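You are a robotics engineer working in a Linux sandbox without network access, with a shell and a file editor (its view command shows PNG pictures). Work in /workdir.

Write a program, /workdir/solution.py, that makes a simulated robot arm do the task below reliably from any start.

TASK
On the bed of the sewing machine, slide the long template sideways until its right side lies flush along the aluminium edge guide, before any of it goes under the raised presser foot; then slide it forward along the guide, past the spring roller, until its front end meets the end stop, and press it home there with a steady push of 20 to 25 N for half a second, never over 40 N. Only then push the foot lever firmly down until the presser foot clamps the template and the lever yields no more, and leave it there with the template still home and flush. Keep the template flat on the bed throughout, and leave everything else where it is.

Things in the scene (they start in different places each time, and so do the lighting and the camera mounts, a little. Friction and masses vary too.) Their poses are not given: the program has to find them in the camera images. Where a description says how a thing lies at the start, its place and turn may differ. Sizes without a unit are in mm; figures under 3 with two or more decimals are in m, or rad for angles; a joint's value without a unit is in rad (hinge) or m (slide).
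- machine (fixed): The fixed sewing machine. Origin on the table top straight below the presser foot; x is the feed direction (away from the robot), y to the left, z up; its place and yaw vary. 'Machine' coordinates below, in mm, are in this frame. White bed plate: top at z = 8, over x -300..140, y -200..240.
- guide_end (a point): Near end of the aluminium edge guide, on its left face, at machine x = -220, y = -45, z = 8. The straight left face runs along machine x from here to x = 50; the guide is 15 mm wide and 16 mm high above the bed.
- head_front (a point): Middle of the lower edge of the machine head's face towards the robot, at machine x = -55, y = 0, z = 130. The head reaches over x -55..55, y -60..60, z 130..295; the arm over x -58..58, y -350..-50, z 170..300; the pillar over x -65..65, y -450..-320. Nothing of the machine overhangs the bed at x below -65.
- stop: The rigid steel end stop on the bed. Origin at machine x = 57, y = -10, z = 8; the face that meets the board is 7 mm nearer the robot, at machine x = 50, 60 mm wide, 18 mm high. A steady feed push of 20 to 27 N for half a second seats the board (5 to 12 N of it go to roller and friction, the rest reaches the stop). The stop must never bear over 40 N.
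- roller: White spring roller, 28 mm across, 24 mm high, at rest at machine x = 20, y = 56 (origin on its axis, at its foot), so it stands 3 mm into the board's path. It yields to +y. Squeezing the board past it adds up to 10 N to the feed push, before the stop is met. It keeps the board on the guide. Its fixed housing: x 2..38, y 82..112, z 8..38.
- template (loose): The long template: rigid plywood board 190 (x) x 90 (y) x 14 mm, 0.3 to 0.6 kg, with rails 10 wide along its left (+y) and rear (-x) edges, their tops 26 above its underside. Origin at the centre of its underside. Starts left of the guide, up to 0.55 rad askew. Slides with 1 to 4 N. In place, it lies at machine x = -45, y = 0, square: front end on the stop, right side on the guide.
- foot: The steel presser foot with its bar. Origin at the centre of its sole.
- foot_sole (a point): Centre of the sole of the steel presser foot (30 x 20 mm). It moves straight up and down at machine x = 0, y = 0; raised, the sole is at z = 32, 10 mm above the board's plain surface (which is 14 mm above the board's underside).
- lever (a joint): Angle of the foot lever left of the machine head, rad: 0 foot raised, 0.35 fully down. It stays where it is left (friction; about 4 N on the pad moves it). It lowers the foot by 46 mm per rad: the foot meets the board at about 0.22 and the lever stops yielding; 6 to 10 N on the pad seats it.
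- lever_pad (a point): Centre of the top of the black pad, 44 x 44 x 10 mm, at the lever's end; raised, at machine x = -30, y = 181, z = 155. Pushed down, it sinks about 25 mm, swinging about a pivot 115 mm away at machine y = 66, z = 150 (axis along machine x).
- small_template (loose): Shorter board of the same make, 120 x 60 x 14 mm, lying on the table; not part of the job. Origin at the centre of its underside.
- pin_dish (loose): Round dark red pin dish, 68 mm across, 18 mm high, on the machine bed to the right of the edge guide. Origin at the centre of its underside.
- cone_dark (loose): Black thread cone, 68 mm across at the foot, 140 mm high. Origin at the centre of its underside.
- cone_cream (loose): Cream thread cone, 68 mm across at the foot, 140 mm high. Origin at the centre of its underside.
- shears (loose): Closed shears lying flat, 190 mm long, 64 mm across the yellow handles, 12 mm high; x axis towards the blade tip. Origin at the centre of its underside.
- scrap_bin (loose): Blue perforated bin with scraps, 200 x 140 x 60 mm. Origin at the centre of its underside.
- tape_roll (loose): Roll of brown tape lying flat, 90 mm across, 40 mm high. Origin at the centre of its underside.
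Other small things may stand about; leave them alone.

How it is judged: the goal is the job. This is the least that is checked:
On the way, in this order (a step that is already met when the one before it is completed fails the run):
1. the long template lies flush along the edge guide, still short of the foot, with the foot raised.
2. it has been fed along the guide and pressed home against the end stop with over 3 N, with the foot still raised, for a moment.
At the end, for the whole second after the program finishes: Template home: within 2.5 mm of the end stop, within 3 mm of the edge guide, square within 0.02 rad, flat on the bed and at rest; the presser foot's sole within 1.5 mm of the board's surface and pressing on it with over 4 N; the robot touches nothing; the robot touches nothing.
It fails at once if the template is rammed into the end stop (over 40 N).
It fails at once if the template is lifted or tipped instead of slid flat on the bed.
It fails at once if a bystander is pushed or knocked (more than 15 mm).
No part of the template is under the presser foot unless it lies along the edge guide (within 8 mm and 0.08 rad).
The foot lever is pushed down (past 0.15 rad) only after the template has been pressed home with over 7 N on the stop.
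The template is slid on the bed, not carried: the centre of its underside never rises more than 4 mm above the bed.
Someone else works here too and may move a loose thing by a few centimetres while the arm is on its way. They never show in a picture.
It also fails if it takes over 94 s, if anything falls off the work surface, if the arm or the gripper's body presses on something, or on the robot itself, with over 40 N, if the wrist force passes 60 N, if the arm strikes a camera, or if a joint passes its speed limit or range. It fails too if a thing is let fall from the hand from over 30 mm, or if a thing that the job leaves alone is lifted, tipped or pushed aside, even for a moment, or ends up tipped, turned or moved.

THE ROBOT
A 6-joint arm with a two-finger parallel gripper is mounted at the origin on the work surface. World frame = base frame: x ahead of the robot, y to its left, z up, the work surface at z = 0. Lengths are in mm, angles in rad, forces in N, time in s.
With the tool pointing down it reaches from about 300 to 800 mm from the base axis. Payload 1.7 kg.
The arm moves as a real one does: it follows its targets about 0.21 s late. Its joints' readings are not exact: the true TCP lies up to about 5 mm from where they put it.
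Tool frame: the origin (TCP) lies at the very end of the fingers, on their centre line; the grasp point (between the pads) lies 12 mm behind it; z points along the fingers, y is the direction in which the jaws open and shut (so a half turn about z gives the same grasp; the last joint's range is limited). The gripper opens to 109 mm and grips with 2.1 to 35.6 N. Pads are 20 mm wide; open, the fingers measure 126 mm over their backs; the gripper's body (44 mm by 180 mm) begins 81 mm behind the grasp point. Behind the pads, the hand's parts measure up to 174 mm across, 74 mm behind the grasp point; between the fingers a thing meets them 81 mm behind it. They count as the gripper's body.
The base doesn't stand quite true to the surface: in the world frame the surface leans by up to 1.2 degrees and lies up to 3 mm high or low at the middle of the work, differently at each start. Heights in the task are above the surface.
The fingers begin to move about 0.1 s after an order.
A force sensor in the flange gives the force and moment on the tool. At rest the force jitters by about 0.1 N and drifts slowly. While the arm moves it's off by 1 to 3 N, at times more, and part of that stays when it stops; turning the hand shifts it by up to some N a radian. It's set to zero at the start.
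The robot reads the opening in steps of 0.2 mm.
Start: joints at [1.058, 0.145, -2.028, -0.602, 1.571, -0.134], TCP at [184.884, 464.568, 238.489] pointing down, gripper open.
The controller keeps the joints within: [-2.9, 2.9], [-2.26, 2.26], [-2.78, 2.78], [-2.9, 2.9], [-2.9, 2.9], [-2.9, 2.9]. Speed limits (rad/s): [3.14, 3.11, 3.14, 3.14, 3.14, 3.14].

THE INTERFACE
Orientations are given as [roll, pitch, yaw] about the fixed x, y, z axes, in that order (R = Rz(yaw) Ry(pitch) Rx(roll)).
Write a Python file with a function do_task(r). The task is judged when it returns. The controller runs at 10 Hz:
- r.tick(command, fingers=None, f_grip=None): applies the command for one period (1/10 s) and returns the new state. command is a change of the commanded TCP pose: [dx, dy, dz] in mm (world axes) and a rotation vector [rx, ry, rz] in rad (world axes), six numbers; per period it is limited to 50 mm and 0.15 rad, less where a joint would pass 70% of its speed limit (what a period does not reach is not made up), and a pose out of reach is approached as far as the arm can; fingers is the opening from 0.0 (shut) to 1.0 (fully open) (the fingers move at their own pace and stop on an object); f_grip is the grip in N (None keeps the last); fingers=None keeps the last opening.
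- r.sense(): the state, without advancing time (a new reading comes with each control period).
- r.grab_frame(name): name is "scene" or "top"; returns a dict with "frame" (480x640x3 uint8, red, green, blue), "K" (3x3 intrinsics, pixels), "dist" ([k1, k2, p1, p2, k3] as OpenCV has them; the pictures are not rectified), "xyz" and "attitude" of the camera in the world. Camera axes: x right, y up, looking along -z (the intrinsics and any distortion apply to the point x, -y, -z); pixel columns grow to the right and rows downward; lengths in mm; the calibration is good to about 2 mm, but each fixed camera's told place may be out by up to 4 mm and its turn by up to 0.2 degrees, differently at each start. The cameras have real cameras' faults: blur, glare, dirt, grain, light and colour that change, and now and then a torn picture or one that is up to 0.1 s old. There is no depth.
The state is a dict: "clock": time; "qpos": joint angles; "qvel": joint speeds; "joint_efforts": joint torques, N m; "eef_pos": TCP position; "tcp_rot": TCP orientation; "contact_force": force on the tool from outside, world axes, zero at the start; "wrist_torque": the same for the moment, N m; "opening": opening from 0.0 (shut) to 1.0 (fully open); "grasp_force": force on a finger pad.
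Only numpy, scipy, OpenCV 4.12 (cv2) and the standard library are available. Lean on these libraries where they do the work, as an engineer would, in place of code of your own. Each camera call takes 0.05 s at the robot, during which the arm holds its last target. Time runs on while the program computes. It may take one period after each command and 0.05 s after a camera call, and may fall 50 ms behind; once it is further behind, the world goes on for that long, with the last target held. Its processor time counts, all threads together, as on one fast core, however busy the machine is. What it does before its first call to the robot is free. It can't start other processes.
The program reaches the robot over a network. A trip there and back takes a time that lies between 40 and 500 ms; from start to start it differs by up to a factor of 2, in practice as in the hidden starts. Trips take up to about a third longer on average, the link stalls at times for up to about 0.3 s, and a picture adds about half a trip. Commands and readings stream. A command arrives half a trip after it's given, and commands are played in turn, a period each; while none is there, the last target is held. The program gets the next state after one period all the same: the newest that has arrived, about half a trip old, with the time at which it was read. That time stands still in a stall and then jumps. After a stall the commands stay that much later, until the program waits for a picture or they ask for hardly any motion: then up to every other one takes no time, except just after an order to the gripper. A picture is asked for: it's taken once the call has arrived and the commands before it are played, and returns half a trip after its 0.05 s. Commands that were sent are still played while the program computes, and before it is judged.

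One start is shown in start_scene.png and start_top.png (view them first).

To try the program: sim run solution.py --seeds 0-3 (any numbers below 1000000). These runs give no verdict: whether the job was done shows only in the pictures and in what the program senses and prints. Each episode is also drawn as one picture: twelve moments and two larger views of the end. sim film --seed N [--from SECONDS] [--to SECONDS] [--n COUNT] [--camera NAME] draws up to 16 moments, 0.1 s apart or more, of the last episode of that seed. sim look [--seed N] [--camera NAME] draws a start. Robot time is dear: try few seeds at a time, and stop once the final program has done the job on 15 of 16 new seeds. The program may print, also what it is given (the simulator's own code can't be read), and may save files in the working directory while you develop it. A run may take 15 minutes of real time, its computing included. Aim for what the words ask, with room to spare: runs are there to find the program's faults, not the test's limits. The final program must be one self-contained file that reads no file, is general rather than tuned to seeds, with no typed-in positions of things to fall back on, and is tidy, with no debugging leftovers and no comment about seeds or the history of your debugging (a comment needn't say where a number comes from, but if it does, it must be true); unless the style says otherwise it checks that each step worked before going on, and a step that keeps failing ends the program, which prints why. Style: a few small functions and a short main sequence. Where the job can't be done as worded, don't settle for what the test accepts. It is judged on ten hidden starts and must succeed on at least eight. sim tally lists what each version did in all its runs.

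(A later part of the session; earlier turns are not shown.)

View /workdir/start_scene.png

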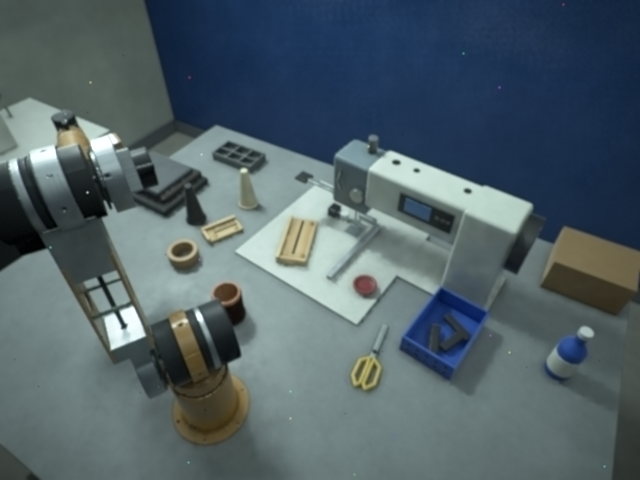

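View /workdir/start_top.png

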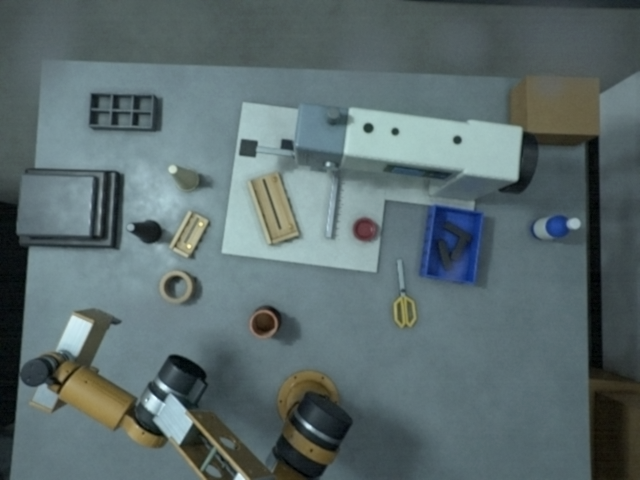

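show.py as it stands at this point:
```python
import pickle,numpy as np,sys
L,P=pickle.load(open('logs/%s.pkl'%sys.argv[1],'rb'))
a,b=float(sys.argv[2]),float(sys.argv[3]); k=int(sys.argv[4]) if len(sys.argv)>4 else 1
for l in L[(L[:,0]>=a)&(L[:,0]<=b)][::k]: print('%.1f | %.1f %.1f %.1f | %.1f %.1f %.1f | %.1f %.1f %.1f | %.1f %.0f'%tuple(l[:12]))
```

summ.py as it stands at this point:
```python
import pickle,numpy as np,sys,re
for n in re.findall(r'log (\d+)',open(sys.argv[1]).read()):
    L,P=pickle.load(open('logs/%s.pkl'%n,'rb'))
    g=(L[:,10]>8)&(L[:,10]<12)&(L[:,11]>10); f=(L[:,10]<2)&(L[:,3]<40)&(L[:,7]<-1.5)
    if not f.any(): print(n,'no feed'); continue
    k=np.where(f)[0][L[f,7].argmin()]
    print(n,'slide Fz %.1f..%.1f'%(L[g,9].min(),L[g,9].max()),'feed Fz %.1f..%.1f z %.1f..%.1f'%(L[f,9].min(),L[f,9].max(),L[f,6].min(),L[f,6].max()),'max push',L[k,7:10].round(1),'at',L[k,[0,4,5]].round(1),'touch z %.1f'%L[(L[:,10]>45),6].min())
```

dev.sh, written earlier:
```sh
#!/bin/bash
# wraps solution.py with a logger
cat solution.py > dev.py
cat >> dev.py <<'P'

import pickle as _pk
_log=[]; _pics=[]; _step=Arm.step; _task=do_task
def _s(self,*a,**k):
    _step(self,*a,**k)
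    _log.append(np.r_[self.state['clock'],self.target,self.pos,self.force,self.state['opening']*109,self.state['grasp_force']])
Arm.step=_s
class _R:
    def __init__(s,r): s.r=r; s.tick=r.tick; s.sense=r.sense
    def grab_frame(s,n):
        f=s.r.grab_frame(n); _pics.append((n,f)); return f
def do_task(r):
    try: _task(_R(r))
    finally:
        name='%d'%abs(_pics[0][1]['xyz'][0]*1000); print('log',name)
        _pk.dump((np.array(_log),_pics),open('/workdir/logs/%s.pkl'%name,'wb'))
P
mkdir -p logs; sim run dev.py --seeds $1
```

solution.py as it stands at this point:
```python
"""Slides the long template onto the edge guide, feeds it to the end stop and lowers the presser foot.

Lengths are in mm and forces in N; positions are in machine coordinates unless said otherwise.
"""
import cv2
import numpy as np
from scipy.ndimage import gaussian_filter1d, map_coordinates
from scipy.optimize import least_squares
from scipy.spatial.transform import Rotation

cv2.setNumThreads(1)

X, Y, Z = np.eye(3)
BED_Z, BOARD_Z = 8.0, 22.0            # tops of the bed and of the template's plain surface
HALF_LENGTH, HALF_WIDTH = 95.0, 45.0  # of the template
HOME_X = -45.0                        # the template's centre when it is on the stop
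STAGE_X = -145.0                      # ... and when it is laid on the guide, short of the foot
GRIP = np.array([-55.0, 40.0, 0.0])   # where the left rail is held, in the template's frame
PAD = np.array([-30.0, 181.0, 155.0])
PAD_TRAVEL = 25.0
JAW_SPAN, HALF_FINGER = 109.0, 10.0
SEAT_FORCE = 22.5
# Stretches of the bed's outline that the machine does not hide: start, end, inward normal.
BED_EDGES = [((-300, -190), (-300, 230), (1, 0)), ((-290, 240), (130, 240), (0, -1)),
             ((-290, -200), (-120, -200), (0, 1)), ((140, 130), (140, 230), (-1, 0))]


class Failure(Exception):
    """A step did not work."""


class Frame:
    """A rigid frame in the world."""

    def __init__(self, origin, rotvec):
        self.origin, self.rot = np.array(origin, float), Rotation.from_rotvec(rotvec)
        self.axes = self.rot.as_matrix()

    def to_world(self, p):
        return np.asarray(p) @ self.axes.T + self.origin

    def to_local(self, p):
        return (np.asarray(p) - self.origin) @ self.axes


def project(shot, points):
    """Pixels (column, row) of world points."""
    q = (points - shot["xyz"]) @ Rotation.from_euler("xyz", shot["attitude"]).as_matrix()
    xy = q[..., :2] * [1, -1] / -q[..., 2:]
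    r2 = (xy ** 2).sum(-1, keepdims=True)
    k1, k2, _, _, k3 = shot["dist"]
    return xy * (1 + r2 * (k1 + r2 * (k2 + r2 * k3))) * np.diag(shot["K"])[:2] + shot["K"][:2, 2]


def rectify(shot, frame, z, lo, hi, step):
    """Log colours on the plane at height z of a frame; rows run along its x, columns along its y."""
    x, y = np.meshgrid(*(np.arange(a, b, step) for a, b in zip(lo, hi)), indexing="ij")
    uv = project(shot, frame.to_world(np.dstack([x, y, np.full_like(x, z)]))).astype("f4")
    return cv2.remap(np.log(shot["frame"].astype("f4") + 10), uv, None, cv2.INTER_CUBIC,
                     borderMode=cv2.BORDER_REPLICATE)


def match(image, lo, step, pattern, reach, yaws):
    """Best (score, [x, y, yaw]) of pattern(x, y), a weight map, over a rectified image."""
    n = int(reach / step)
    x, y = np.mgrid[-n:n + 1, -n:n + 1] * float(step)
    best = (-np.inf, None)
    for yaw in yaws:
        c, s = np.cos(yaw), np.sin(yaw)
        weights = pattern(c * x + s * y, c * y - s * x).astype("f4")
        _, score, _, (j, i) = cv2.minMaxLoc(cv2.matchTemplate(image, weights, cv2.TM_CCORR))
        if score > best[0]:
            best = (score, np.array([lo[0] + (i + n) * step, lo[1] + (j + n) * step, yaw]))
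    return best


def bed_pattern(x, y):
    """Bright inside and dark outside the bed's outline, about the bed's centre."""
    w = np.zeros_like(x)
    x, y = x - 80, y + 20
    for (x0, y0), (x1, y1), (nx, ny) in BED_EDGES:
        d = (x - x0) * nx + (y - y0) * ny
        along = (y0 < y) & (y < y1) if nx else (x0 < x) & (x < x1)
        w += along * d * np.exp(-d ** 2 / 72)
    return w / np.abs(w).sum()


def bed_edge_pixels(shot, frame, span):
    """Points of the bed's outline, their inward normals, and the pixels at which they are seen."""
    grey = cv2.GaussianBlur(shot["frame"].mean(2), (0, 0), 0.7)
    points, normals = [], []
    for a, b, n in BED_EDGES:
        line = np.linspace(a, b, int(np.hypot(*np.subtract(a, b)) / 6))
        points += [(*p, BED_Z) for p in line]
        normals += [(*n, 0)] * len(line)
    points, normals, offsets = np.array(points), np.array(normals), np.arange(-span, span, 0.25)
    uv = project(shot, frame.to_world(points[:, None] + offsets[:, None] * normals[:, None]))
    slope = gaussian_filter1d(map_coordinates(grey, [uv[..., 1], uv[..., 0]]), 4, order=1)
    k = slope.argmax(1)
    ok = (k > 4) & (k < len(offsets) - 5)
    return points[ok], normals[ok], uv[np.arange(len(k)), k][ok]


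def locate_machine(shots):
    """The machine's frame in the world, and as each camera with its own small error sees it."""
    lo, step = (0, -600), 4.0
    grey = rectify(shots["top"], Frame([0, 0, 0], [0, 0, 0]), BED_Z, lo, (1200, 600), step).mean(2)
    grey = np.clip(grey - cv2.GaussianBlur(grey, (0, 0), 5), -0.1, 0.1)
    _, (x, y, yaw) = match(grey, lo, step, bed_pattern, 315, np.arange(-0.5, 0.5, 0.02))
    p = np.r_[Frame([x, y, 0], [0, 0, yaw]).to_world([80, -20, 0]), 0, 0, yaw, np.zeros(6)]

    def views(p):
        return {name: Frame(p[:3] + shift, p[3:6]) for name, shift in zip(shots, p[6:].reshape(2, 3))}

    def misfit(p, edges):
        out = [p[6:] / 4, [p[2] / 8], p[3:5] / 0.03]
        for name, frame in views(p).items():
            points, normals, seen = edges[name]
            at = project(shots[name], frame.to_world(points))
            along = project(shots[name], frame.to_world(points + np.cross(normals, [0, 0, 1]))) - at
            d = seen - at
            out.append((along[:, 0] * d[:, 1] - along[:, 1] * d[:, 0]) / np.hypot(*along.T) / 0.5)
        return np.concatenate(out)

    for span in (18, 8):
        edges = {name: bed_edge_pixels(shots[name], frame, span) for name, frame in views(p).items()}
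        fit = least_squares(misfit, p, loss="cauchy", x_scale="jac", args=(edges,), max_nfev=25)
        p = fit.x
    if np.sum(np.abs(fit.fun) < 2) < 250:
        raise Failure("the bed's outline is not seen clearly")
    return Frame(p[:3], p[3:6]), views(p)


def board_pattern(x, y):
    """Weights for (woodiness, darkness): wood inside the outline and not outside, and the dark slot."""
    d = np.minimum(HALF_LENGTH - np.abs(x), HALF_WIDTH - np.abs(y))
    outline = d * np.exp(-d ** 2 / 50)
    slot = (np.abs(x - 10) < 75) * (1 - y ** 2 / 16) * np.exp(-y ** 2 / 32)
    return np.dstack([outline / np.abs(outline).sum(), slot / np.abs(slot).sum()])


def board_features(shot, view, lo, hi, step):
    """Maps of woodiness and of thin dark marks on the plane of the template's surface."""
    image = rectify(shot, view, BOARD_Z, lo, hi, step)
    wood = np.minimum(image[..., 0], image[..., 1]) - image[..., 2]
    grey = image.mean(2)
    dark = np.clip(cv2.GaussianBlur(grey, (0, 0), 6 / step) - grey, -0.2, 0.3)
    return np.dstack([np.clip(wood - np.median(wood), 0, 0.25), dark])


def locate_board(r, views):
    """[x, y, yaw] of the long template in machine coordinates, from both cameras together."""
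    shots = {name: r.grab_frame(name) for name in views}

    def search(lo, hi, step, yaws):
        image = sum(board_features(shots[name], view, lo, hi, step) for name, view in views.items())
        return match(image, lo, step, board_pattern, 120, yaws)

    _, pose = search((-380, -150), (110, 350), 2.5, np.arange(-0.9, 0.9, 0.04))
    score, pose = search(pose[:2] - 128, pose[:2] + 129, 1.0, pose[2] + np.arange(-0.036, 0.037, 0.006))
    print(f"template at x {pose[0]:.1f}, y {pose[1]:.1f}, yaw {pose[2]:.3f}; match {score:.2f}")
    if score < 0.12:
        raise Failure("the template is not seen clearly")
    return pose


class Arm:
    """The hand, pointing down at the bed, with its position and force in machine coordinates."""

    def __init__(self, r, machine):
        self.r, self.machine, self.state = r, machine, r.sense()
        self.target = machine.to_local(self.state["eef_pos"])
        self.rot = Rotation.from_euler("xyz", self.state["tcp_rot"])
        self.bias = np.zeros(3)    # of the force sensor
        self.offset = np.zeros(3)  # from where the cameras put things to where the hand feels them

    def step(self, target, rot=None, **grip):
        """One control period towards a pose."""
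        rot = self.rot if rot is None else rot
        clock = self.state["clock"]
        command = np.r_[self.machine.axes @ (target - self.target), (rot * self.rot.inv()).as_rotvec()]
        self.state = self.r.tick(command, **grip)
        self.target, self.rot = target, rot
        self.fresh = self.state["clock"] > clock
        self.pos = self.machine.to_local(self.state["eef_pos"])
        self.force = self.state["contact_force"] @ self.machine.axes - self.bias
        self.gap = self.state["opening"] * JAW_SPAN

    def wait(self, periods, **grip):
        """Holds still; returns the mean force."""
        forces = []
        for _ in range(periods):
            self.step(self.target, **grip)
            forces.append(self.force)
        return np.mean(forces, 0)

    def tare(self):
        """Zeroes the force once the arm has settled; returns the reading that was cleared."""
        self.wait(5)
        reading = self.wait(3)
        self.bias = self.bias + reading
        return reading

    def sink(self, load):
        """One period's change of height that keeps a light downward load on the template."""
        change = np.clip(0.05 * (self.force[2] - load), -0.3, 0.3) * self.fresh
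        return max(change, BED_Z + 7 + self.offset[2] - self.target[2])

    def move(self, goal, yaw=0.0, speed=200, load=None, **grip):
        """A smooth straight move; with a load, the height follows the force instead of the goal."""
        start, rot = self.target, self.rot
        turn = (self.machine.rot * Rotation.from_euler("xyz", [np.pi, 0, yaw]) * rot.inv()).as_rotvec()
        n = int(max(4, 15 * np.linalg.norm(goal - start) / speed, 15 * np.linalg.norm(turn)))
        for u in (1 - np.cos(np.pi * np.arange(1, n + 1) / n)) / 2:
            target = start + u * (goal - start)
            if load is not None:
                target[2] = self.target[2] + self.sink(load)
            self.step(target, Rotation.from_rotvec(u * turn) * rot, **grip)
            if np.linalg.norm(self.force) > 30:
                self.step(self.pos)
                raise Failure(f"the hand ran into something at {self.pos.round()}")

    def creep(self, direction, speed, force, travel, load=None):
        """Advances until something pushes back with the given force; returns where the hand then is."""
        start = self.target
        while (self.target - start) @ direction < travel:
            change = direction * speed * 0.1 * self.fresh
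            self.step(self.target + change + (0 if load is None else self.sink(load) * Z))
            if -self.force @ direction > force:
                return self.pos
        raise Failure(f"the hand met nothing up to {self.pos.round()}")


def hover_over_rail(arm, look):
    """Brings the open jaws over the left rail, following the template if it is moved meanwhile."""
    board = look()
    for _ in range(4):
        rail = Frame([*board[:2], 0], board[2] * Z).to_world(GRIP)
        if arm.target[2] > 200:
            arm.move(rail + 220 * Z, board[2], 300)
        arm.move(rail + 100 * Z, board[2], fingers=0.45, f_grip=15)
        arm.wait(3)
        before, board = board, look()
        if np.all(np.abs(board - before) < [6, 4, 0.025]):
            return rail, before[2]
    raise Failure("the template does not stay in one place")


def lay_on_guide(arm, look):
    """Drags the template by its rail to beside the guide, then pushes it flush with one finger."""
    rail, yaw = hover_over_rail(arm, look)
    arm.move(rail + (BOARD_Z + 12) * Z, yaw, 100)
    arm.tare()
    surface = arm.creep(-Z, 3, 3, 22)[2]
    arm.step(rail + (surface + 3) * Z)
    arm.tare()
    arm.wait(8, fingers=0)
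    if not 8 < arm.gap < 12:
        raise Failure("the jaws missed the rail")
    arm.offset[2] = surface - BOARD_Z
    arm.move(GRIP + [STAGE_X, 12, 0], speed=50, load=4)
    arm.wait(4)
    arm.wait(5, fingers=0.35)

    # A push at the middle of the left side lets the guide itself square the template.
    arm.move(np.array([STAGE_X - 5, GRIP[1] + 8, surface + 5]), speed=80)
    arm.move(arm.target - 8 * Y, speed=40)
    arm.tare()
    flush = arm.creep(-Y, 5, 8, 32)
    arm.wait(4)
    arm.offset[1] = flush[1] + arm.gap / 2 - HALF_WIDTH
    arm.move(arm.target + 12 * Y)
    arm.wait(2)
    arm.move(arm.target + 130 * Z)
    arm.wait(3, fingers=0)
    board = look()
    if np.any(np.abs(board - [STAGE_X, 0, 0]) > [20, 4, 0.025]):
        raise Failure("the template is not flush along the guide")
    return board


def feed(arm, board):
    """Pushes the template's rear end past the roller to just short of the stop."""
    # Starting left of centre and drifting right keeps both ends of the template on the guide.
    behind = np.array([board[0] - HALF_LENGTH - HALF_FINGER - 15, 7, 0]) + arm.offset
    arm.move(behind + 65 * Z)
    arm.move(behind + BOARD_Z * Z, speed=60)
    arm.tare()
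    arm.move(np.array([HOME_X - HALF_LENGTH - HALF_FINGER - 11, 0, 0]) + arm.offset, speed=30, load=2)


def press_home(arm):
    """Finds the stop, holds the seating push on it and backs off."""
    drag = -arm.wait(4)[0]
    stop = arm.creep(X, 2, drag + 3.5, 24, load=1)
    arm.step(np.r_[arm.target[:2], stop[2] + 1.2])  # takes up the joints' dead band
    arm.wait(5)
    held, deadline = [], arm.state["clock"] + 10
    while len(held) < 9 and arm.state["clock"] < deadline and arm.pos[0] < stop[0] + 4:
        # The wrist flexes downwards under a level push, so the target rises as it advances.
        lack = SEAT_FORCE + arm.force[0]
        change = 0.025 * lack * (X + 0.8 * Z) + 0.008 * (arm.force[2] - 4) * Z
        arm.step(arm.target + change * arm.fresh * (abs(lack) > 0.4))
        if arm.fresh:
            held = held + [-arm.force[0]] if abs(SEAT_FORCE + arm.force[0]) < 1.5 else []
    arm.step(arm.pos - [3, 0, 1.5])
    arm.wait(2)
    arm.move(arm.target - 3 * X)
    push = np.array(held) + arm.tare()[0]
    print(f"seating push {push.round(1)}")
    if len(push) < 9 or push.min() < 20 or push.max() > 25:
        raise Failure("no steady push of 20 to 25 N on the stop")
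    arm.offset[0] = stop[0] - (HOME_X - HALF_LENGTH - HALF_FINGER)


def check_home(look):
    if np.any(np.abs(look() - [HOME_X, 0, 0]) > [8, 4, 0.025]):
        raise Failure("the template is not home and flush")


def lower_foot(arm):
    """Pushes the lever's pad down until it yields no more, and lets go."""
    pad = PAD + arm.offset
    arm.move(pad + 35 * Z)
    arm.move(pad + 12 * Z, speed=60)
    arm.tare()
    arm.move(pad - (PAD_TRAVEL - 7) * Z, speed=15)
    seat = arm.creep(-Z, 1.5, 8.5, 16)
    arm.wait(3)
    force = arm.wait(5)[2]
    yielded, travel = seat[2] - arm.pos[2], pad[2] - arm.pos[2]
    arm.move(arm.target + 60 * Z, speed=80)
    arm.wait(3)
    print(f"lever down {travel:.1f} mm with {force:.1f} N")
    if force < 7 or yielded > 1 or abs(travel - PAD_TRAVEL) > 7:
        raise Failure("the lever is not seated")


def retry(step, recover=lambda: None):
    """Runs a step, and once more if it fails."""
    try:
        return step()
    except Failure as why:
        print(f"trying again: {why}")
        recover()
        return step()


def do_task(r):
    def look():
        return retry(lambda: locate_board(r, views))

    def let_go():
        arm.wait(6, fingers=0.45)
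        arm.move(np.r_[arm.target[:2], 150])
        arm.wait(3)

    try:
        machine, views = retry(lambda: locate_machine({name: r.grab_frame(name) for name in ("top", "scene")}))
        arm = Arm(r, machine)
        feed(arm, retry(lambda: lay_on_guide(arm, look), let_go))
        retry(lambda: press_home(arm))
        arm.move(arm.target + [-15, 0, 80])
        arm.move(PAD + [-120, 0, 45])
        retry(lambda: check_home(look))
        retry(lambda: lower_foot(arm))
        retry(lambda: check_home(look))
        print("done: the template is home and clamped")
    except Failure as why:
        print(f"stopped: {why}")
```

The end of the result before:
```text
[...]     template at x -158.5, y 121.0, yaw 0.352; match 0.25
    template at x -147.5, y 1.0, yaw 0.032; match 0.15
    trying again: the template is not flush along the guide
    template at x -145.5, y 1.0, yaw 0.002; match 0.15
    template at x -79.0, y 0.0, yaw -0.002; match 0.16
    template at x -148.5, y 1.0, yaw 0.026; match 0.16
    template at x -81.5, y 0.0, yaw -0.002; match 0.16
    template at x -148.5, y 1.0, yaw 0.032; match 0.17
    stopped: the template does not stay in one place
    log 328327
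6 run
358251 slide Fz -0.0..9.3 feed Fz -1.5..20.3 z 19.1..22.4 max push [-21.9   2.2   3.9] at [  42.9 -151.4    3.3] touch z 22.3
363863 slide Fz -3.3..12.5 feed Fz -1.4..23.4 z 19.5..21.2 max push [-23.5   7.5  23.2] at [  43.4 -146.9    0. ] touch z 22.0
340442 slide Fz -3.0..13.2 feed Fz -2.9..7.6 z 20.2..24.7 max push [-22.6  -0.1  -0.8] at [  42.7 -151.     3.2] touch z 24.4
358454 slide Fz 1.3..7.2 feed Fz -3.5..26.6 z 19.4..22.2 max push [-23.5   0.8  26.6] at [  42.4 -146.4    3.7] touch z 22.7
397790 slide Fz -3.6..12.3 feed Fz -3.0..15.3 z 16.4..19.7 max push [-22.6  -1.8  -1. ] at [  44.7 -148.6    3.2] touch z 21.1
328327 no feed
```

```bash
cd /workdir; python3 show.py 358454 41 47 2; echo; python3 show.py 363863 40.5 45 2;echo; python3 show.py 340442 11.5 17 2; cat > vz.py <<'E'
from solution import *
import pickle,sys
rows=[]
for n,ks in (('328327',(3,5)),('340442',(3,4))):
    L,P=pickle.load(open('logs/%s.pkl'%n,'rb'))
    M,V=locate_machine(dict(P[:2]))
    for k in ks:
        row=[]
        for name,f in P[2*k:2*k+2]:
            a=(f,V[name]); lo,hi=(-300,-100),(100,130)
            row.append(np.clip(np.exp(rectify(*a,22,lo,hi,1))-10,0,255)[::-1,::-1,::-1])
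            F=board_features(*a,lo,hi,1)[::-1,::-1]
            row+= [np.dstack([F[...,0]*1000]*3),np.dstack([F[...,1]*400+100]*3)]
        rows.append(np.hstack(row))
cv2.imwrite('z.png',np.vstack(rows))
E
python3 vz.py
```

View /workdir/z.png

```text
41.1 | -145.4 2.6 19.4 | -146.9 3.7 19.5 | -5.6 3.5 0.9 | 0.5 3
41.3 | -145.0 2.6 19.4 | -146.5 3.7 19.5 | -5.3 2.6 0.9 | 0.5 3
41.5 | -144.6 2.6 19.6 | -146.5 3.7 19.5 | -11.7 2.2 7.8 | 0.5 6
41.7 | -144.6 2.6 20.7 | -146.5 3.7 19.5 | -17.3 1.6 14.2 | 0.5 9
41.9 | -144.6 2.6 20.7 | -146.4 3.7 19.4 | -21.4 1.0 22.9 | 0.5 11
42.1 | -144.6 2.6 20.7 | -146.4 3.7 19.4 | -23.0 1.0 25.7 | 0.5 11
42.3 | -144.6 2.6 21.0 | -146.5 3.7 19.4 | -23.3 0.8 26.0 | 0.5 12
42.5 | -144.7 2.6 21.4 | -146.5 3.7 19.4 | -21.1 1.2 23.5 | 0.5 10
42.7 | -144.6 2.6 21.7 | -146.5 3.7 19.4 | -17.5 1.5 19.2 | 0.5 9
42.9 | -144.3 2.6 22.2 | -146.5 3.7 19.4 | -14.0 1.6 14.9 | 0.5 7
43.1 | -143.8 2.6 22.7 | -146.5 3.7 19.5 | -12.2 2.1 11.7 | 0.5 6
43.3 | -143.3 2.6 23.2 | -146.5 3.7 19.5 | -11.2 1.9 8.7 | 0.5 6
43.5 | -142.7 2.6 23.8 | -146.6 3.7 19.5 | -11.4 2.0 7.1 | 0.5 6
43.7 | -142.2 2.6 24.3 | -146.6 3.7 19.5 | -12.0 1.9 6.2 | 0.5 6
43.9 | -141.6 2.6 24.7 | -146.6 3.7 19.6 | -12.5 1.9 4.8 | 0.5 6
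44.1 | -141.1 2.6 25.1 | -146.6 3.7 19.6 | -13.8 4.0 4.4 | 0.5 7
44.3 | -140.7 2.6 25.5 | -146.6 3.7 19.6 | -15.1 3.6 3.8 | 0.5 7
44.5 | -140.4 2.6 25.7 | -146.6 3.6 19.6 | -16.0 3.6 3.9 | 0.5 8
44.7 | -140.1 2.6 26.0 | -146.6 3.6 19.6 | -16.9 3.6 3.9 | 0.5 8
44.9 | -139.8 2.6 26.2 | -146.6 3.6 19.7 | -18.1 3.3 3.9 | 0.5 9
45.1 | -139.6 2.6 26.4 | -146.6 3.6 19.7 | -18.9 3.3 3.6 | 0.5 9
45.3 | -139.4 2.6 26.5 | -146.6 3.7 19.7 | -19.4 3.4 3.8 | 0.5 10
45.5 | -139.2 2.6 26.6 | -146.6 3.6 19.7 | -20.0 3.1 3.9 | 0.5 10
45.7 | -139.1 2.6 26.7 | -146.6 3.6 19.7 | -20.3 3.0 4.0 | 0.5 10
45.9 | -139.0 2.6 26.8 | -146.6 3.7 19.7 | -20.7 2.9 3.8 | 0.5 10
46.1 | -138.9 2.6 26.9 | -146.6 3.6 19.7 | -21.0 3.3 3.8 | 0.5 10
46.3 | -138.9 2.6 26.9 | -146.6 3.7 19.7 | -21.5 2.8 3.9 | 0.5 11
46.5 | -138.8 2.6 26.9 | -146.6 3.7 19.7 | -21.7 3.0 3.9 | 0.5 11
46.7 | -138.8 2.6 27.0 | -146.6 3.6 19.7 | -21.9 3.1 4.0 | 0.5 11
46.9 | -149.6 3.6 18.2 | -146.6 3.6 19.7 | -21.8 3.2 3.8 | 0.5 11

40.5 | -148.0 -1.5 19.9 | -149.6 0.0 19.7 | -6.9 5.9 0.8 | 0.5 3
40.8 | -147.6 -1.5 19.9 | -149.2 0.0 19.7 | -7.0 5.7 1.1 | 0.5 3
41.0 | -147.2 -1.5 19.9 | -148.8 0.1 19.7 | -7.0 5.3 1.5 | 0.5 3
41.1 | -146.8 -1.5 20.0 | -148.4 0.1 19.7 | -6.7 5.7 1.4 | 0.5 3
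41.4 | -146.4 -1.5 20.0 | -148.0 0.1 19.7 | -6.6 6.0 1.6 | 0.5 3
41.5 | -146.0 -1.5 20.1 | -147.6 0.1 19.7 | -6.9 5.7 1.3 | 0.5 3
41.8 | -145.6 -1.5 20.1 | -147.2 0.0 19.7 | -6.8 5.4 1.0 | 0.5 3
42.0 | -145.2 -1.5 20.1 | -147.0 0.1 19.7 | -9.5 5.7 3.4 | 0.5 4
42.1 | -145.0 -1.5 20.9 | -146.9 0.1 19.7 | -14.8 6.4 9.3 | 0.5 7
42.4 | -145.0 -1.5 20.9 | -146.9 0.1 19.6 | -19.9 6.8 15.5 | 0.5 10
42.5 | -145.0 -1.5 20.9 | -146.9 0.0 19.6 | -22.4 7.4 20.2 | 0.5 11
42.8 | -145.0 -1.5 21.0 | -146.9 0.1 19.6 | -23.2 7.3 21.2 | 0.5 11
43.0 | -145.1 -1.5 21.3 | -146.9 0.1 19.6 | -23.2 7.6 21.4 | 0.5 11
43.1 | -145.1 -1.5 21.5 | -146.9 0.1 19.6 | -23.4 7.6 22.3 | 0.5 11
43.4 | -145.1 -1.5 21.8 | -146.9 0.0 19.6 | -23.5 7.5 23.2 | 0.5 11
43.5 | -145.2 -1.5 22.0 | -146.9 0.0 19.6 | -21.6 6.2 20.6 | 0.5 10
43.8 | -149.9 0.0 18.1 | -146.9 0.0 19.6 | -18.0 4.9 16.5 | 0.5 9
44.0 | -150.3 0.0 18.1 | -147.0 0.1 19.7 | -2.4 -0.0 -1.4 | 0.5 1
44.1 | -152.5 0.0 18.1 | -147.8 0.3 19.7 | -0.5 -0.1 -0.4 | 0.5 0
44.4 | -152.9 0.0 18.1 | -150.2 1.0 18.9 | -0.3 -0.1 -0.6 | 0.5 0
44.5 | -152.9 0.0 18.1 | -152.2 1.6 18.1 | 0.1 -0.4 -0.6 | 0.5 0
44.8 | -152.9 0.0 18.1 | -152.8 1.1 18.0 | -0.1 -0.3 -0.9 | 0.5 0
45.0 | -152.9 0.0 18.1 | -153.0 0.7 18.0 | -0.0 -0.5 -0.7 | 0.5 0

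11.6 | -202.1 163.3 27.4 | -200.8 163.9 28.6 | -0.2 -0.2 -0.3 | 49.1 0
11.8 | -202.1 163.3 27.4 | -201.5 163.7 28.4 | -0.1 -0.2 -0.1 | 33.2 0
12.0 | -202.1 163.3 27.4 | -201.7 163.9 28.4 | 0.5 -0.3 -0.0 | 9.8 15
12.2 | -202.1 163.3 27.4 | -201.7 163.9 28.4 | 0.8 -0.8 -0.3 | 9.8 15
12.4 | -202.1 162.4 27.0 | -201.7 163.8 28.4 | 1.4 -0.6 1.4 | 9.8 15
12.6 | -202.0 159.6 26.8 | -201.6 163.9 28.4 | 1.2 -0.1 1.1 | 9.8 15
12.8 | -201.9 155.0 26.6 | -201.9 163.8 28.3 | 1.9 0.8 8.7 | 9.8 15
13.0 | -201.8 148.8 27.2 | -202.2 161.6 28.3 | -0.6 4.5 10.7 | 9.8 15
13.2 | -201.7 141.2 27.8 | -202.2 156.8 28.3 | -0.5 4.5 10.7 | 9.8 15
13.4 | -201.5 132.5 28.4 | -202.1 150.9 28.3 | -0.1 4.5 13.2 | 9.8 15
13.6 | -201.3 122.9 29.0 | -202.5 142.5 28.4 | -0.2 3.4 7.2 | 9.8 15
13.8 | -201.1 112.8 29.3 | -202.9 133.3 28.4 | -0.5 2.5 7.9 | 9.8 15
14.0 | -200.9 102.5 29.6 | -203.2 123.4 28.4 | -0.7 2.3 2.9 | 9.8 15
14.2 | -200.8 92.4 29.3 | -202.7 111.8 28.6 | 0.1 0.5 -2.1 | 9.8 15
14.4 | -200.6 82.9 28.7 | -201.4 101.1 29.7 | -0.2 0.4 -1.9 | 9.8 15
14.6 | -200.4 74.1 28.1 | -200.4 91.1 30.4 | -0.1 0.3 -2.7 | 9.8 15
14.8 | -200.3 66.5 27.5 | -199.3 81.7 31.2 | -0.0 0.5 -3.0 | 9.8 15
15.0 | -200.2 60.3 26.9 | -199.6 73.2 29.7 | -0.1 0.7 -2.8 | 9.8 15
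15.2 | -200.1 55.8 26.3 | -199.7 65.9 28.5 | 0.7 1.1 -1.4 | 9.8 15
15.4 | -200.0 52.9 25.9 | -199.1 60.3 28.4 | 0.2 3.0 3.8 | 9.8 15
15.6 | -200.0 52.0 26.0 | -198.4 56.2 28.4 | -1.0 3.8 8.3 | 9.8 15
15.8 | -200.0 52.0 26.0 | -198.1 53.8 28.4 | 0.2 4.2 9.3 | 9.8 15
16.0 | -200.0 52.0 26.0 | -198.0 53.0 28.4 | -0.0 3.9 9.3 | 9.8 15
16.2 | -200.0 52.0 26.0 | -198.0 52.8 28.4 | -0.2 4.0 9.5 | 9.8 15
16.4 | -200.0 52.0 26.0 | -198.9 52.4 27.6 | 0.2 0.1 0.6 | 25.7 0
16.6 | -198.5 51.9 26.1 | -199.0 52.3 27.5 | 0.2 0.4 0.4 | 38.0 0
16.8 | -187.5 51.0 26.9 | -199.4 52.2 27.2 | 0.3 0.6 0.3 | 38.2 0
17.0 | -170.7 49.7 28.0 | -199.0 52.2 25.0 | -0.3 0.3 0.3 | 38.2 0
[ WARN:0@1.756] global loadsave.cpp:1063 imwrite_ Unsupported depth image for selected encoder is fallbacked to CV_8U.
```

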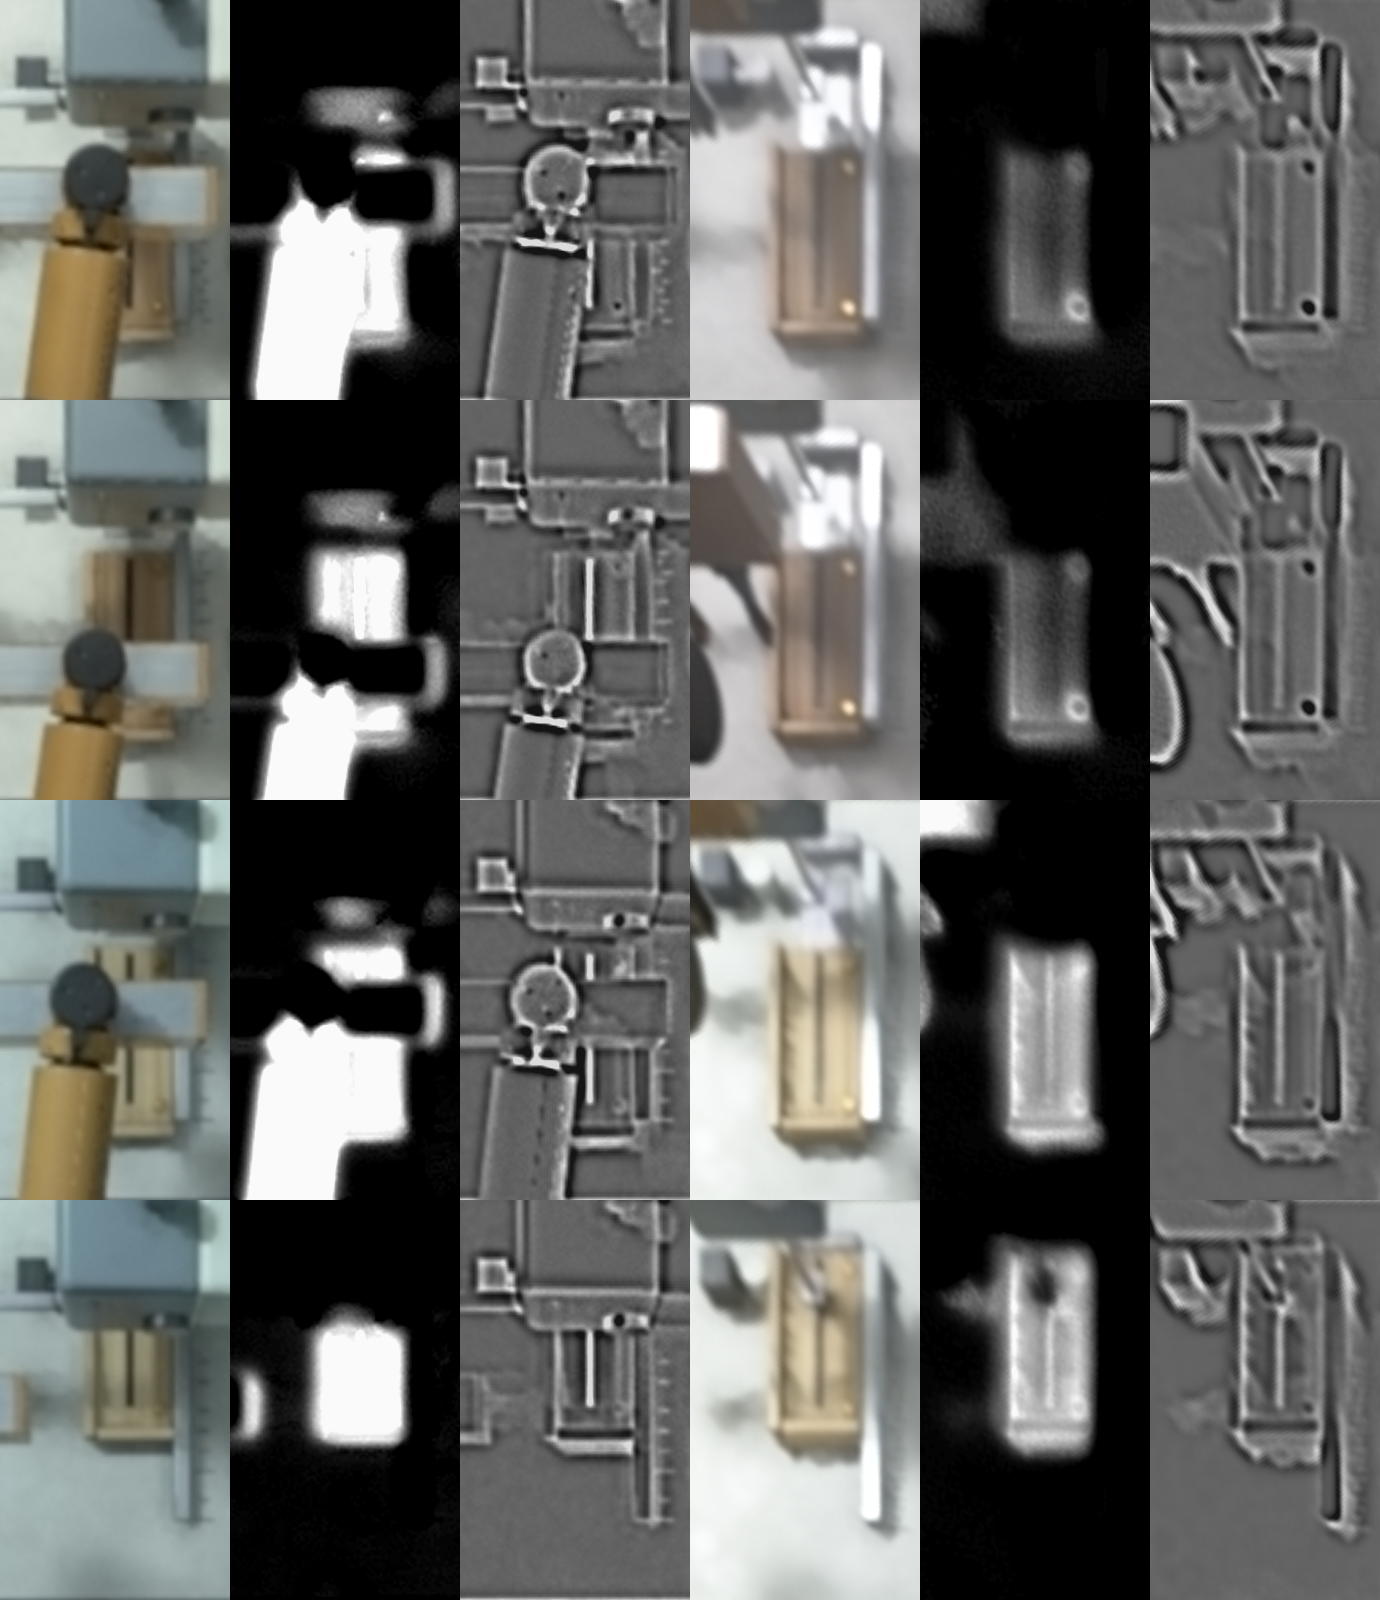

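```bash
cd /workdir; python3 show.py 340442 37.5 43.5 3; python3 - <<'E'
s=open('solution.py').read()
def rep(a,b):
    global s
    assert a in s,a
    s=s.replace(a,b)
rep("np.clip(0.05 * (self.force[2] - load), -0.3, 0.3)","np.clip(0.04 * (self.force[2] - load), -0.3, 0.1)")
rep("speed=50, load=4)","speed=40, load=11)")
rep("speed=30, load=2)","speed=30, load=3)")
rep("drag + 3.5, 24, load=1)","drag + 3.5, 24, load=2)")
rep("arm.step(rail + (surface + 3) * Z)","arm.step(rail + (surface + 3.5) * Z)")
rep("0.025 * lack * (X + 0.8 * Z) + 0.008 * (arm.force[2] - 4) * Z","0.025 * lack * (X + 0.7 * Z) + 0.015 * (arm.force[2] - 4) * Z")
rep("arm.step(arm.target + change * arm.fresh * (abs(lack) > 0.4))","arm.step(arm.target + change * arm.fresh)")
rep("""            held = held + [-arm.force[0]] if abs(SEAT_FORCE + arm.force[0]) < 1.5 else []
""","""            steady = abs(SEAT_FORCE + arm.force[0]) < 1.5 and arm.force[2] < 8
            held = held + [-arm.force[0]] if steady else []
""")
rep("PAD_TRAVEL = 25.0\n","PAD_TRAVEL = 25.0\nLOOKOUT = np.array([-160.0, 190.0, 200.0])  # with the hand here, both cameras see the guide\n")
a=s.index("def hover_over_rail"); b=s.index("def lay_on_guide")
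s=s[:a]+'''def hover_over_rail(arm, look):
    """Brings the open jaws over the left rail, and looks afresh if the template has been moved meanwhile."""
    board = look()
    for _ in range(3):
        rail = Frame([*board[:2], 0], board[2] * Z).to_world(GRIP)
        arm.move(rail + 220 * Z, board[2], 300)
        arm.move(rail + 100 * Z, board[2], fingers=0.45, f_grip=15)
        arm.wait(3)
        if near(look(least=0), board, [7, 4, 0.025]):
            break
        # The hand hides part of the template, so only a clear view can say that it has moved.
        arm.move(rail + 220 * Z, board[2])
        stand_back(arm, 120)
        before, board = board, look()
        if near(board, before, [4, 3, 0.02]):
            arm.move(rail + 220 * Z, board[2], 300)
            break
    else:
        raise Failure("the template does not stay in one place")
    return rail, board[2]


'''+s[b:]
rep('''def hover_over_rail''','''def near(pose, wanted, tolerance):
    return np.all(np.abs(pose - wanted) < tolerance)


def stand_back(arm, further=0):
    """Takes the hand up and to the left, out of the cameras' way."""
    arm.move(np.r_[arm.target[:2], max(arm.target[2], 100)], arm.yaw)
    arm.move(LOOKOUT + further * Y, speed=300)
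    arm.wait(3)


def hover_over_rail''')
rep("""        arm.move(rail + 220 * Z, board[2])
        stand_back""","""        stand_back""")
rep('''    arm.move(np.r_[arm.target[:2], max(arm.target[2], 100)], arm.yaw)
''','''    arm.move(np.r_[arm.target[:2], 170], arm.yaw)
''')
rep("        start, rot = self.target, self.rot\n","        start, rot, self.yaw = self.target, self.rot, yaw\n")
rep('''    arm.move(arm.target + 130 * Z)
    arm.wait(3, fingers=0)
    board = look()
    if np.any(np.abs(board - [STAGE_X, 0, 0]) > [20, 4, 0.025]):''','''    stand_back(arm)
    board = look()
    if not near(board, [STAGE_X, 0, 0], [20, 4, 0.025]):''')
rep("arm.move(behind + 65 * Z)","arm.move(behind + 80 * Z, speed=250, fingers=0)")
rep("if np.any(np.abs(look() - [HOME_X, 0, 0]) > [8, 4, 0.025]):","if not near(look(), [HOME_X, 0, 0], [9, 4, 0.025]):")
rep('''        arm.move(arm.target + [-15, 0, 80])
        arm.move(PAD + [-120, 0, 45])
''','''        arm.move(arm.target - 12 * X)
        stand_back(arm)
''')
rep('''    def look():
        return retry(lambda: locate_board(r, views))''','''    def look(least=0.12):
        return retry(lambda: locate_board(r, views, least))''')
rep('''        arm.move(np.r_[arm.target[:2], 150])
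        arm.wait(3)
''','''        stand_back(arm, 120)
''')
rep("def locate_board(r, views):","def locate_board(r, views, least):")
rep("if score < 0.12:","if score < least:")
rep("        self.bias = np.zeros(3)    #","        self.yaw = 0.0\n        self.bias = np.zeros(3)    #")
open('solution.py','w').write(s)
E
sed -i "s/'slide Fz/'rise %.1f'%(L[g,6].max()-L[g,6][0]),'slide Fz/" summ.py
./dev.sh 3,4,7,8,9,10 | tee o.txt | grep -v -e drawn -e printed; python3 summ.py o.txt
```

```text
37.5 | -151.8 2.4 21.0 | -152.3 3.0 22.0 | -2.4 0.3 -1.8 | 0.5 1
37.8 | -151.2 2.4 20.6 | -151.3 3.0 22.4 | -3.0 1.1 -2.1 | 0.5 1
38.1 | -150.6 2.4 20.1 | -151.1 3.0 22.3 | -7.1 1.3 -1.9 | 0.5 3
38.4 | -150.6 2.4 23.5 | -151.1 3.0 21.8 | -3.8 0.6 -2.0 | 0.5 2
38.7 | -150.6 2.4 23.5 | -151.0 3.0 23.2 | -6.5 1.2 -2.6 | 0.5 3
39.0 | -149.4 2.4 24.3 | -151.1 3.0 23.3 | -5.2 0.8 -2.6 | 0.5 3
39.3 | -148.1 2.4 25.1 | -151.0 3.0 23.5 | -7.8 1.0 -2.5 | 0.5 4
39.6 | -147.1 2.4 25.8 | -151.0 3.0 23.5 | -11.5 0.5 -1.7 | 0.5 6
39.9 | -146.4 2.4 26.3 | -151.0 3.0 23.5 | -14.3 0.1 -1.4 | 0.5 7
40.2 | -145.8 2.4 26.6 | -151.0 3.0 23.5 | -16.4 0.1 -1.3 | 0.5 8
40.5 | -145.4 2.4 26.8 | -151.0 3.1 23.4 | -18.2 -0.2 -1.4 | 0.5 9
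40.8 | -145.1 2.4 26.9 | -151.0 3.1 23.4 | -19.2 -0.4 -1.0 | 0.5 9
41.1 | -144.9 2.4 26.9 | -151.0 3.1 23.3 | -20.0 -0.2 -0.9 | 0.5 10
41.4 | -144.7 2.4 27.0 | -151.0 3.1 23.2 | -20.9 -0.6 -1.1 | 0.5 10
41.7 | -144.6 2.4 26.9 | -151.0 3.2 23.1 | -21.3 -0.2 -1.0 | 0.5 10
42.0 | -144.5 2.4 26.9 | -151.0 3.2 23.1 | -21.8 -0.2 -0.7 | 0.5 11
42.3 | -144.5 2.4 26.8 | -151.0 3.2 23.0 | -22.1 -0.1 -1.0 | 0.5 11
42.6 | -154.0 3.2 21.5 | -151.0 3.2 23.0 | -22.4 -0.2 -0.7 | 0.5 11
42.9 | -154.5 3.2 21.5 | -151.0 3.3 24.3 | -7.2 -0.6 -2.7 | 0.5 4
43.2 | -157.0 3.2 21.5 | -151.3 3.6 25.1 | 0.2 0.0 0.3 | 0.5 0
seed 3: ran (64.94 s, 1.24 s of it while the program computed)
  peaks (forces smoothed over 0.04 s; joint_speed as a share of its limit): {'wrist_N': 22.39, 'joint_speed': 0.3}
    template at x -165.5, y 106.0, yaw -0.374; match 0.32
    template at x -163.5, y 105.0, yaw -0.368; match 0.25
    template at x -144.0, y 0.0, yaw -0.002; match 0.39
    seating push [21.1 21.3 21.4 21.9 22.2 22.6 22.6 22.9 23.1]
    template at x -50.0, y -1.0, yaw -0.016; match 0.25
    lever down 25.6 mm with 10.9 N
    template at x -50.0, y 0.0, yaw 0.002; match 0.26
    done: the template is home and clamped
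    log 340442
seed 4: ran (68.73 s, 1.29 s of it while the program computed)
  peaks (forces smoothed over 0.04 s; joint_speed as a share of its limit): {'wrist_N': 35.86, 'joint_speed': 0.26}
    template at x -146.5, y 102.5, yaw -0.358; match 0.38
    template at x -148.5, y 103.5, yaw -0.358; match 0.32
    template at x -146.0, y 0.0, yaw 0.002; match 0.45
    seating push [21.6 21.7 21.7 21.8 21.9 21.9 22.1 22.1 22.2]
    template at x -47.5, y 0.0, yaw -0.002; match 0.30
    lever down 24.2 mm with 10.3 N
    template at x -46.5, y 0.0, yaw -0.002; match 0.27
    done: the template is home and clamped
    log 358454
seed 7: ran (50.59 s, 0.96 s of it while the program computed)
  peaks (forces smoothed over 0.04 s; joint_speed as a share of its limit): {'wrist_N': 22.09, 'joint_speed': 0.3}
    template at x -157.0, y 121.5, yaw 0.352; match 0.35
    template at x -158.5, y 121.0, yaw 0.352; match 0.25
    template at x -144.0, y 0.0, yaw -0.002; match 0.31
    seating push [21.4 21.5 21.6 21.9 22.  22.  21.7 22.  21.9]
    template at x -89.5, y 0.0, yaw 0.002; match 0.18
    trying again: the template is not home and flush
    template at x -89.5, y 0.0, yaw 0.002; match 0.18
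    stopped: the template is not home and flush
    log 328327
seed 8: ran (65.71 s, 1.15 s of it while the program computed)
  peaks (forces smoothed over 0.04 s; joint_speed as a share of its limit): {'wrist_N': 29.28, 'joint_speed': 0.27}
    template at x -142.5, y 104.0, yaw -0.140; match 0.43
    template at x -141.5, y 103.5, yaw -0.134; match 0.33
    template at x -146.0, y 0.0, yaw 0.002; match 0.46
    seating push [22.1 22.4 22.4 22.6 22.6 22.6 22.7 22.7 22.9]
    template at x -46.5, y 1.0, yaw 0.004; match 0.30
    lever down 25.4 mm with 11.0 N
    template at x -46.5, y 1.0, yaw 0.004; match 0.30
    done: the template is home and clamped
    log 382555
seed 9: ran (72.26 s, 1.1 s of it while the program computed)
  peaks (forces smoothed over 0.04 s; joint_speed as a share of its limit): {'wrist_N': 25.6, 'joint_speed': 0.32}
    template at x -146.5, y 121.0, yaw 0.460; match 0.43
    template at x -146.5, y 121.0, yaw 0.460; match 0.35
    template at x -145.5, y -1.0, yaw -0.002; match 0.46
    seating push [22.9 23.1 23.  22.9 23.1 23.4 23.3 23.5 23.5]
    template at x -48.0, y -1.0, yaw -0.014; match 0.30
    lever down 25.9 mm with 11.3 N
    template at x -48.5, y 0.0, yaw 0.002; match 0.30
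    done: the template is home and clamped
    log 367998
seed 10: ran (62.31 s, 1.03 s of it while the program computed)
  peaks (forces smoothed over 0.04 s; joint_speed as a share of its limit): {'wrist_N': 23.1, 'joint_speed': 0.26}
    template at x -151.0, y 95.0, yaw 0.374; match 0.44
    template at x -151.0, y 95.0, yaw 0.374; match 0.33
    template at x -144.0, y 0.0, yaw -0.002; match 0.44
    seating push [21.8 21.7 22.2 22.6 22.8 23.1 23.3 23.2 23.4]
    template at x -45.5, y 0.0, yaw -0.002; match 0.28
    lever down 25.0 mm with 10.3 N
    template at x -45.0, y 0.0, yaw 0.002; match 0.26
    done: the template is home and clamped
    log 395844
6 run
340442 rise 0.0 slide Fz -0.3..14.1 feed Fz -3.0..7.4 z 18.6..23.4 max push [-23.1  -1.   -0.9] at [  44.7 -151.1    3.1] touch z 24.4
358454 rise 0.1 slide Fz 0.8..14.2 feed Fz -3.5..26.6 z 19.0..22.0 max push [-23.9   4.5  26.6] at [  44.9 -146.5    4. ] touch z 22.7
328327 rise 0.3 slide Fz 0.5..18.0 feed Fz -3.3..8.5 z 18.6..24.9 max push [-21.9  -1.6   4.2] at [  44.2 -149.4    4.7] touch z 23.5
382555 rise 0.0 slide Fz 0.0..17.9 feed Fz -2.4..20.3 z 15.2..18.7 max push [-22.1  -2.    4.2] at [  46.  -149.4    6.8] touch z 21.2
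367998 rise 0.0 slide Fz 0.9..21.5 feed Fz -2.7..9.2 z 13.3..18.8 max push [-25.1  -1.5   1.8] at [  52.  -151.3    1.2] touch z 19.8
395844 rise 0.0 slide Fz -0.1..13.6 feed Fz -2.8..8.5 z 15.3..20.2 max push [-23.   -1.5   4.3] at [  42.8 -150.7    3. ] touch z 21.3
```

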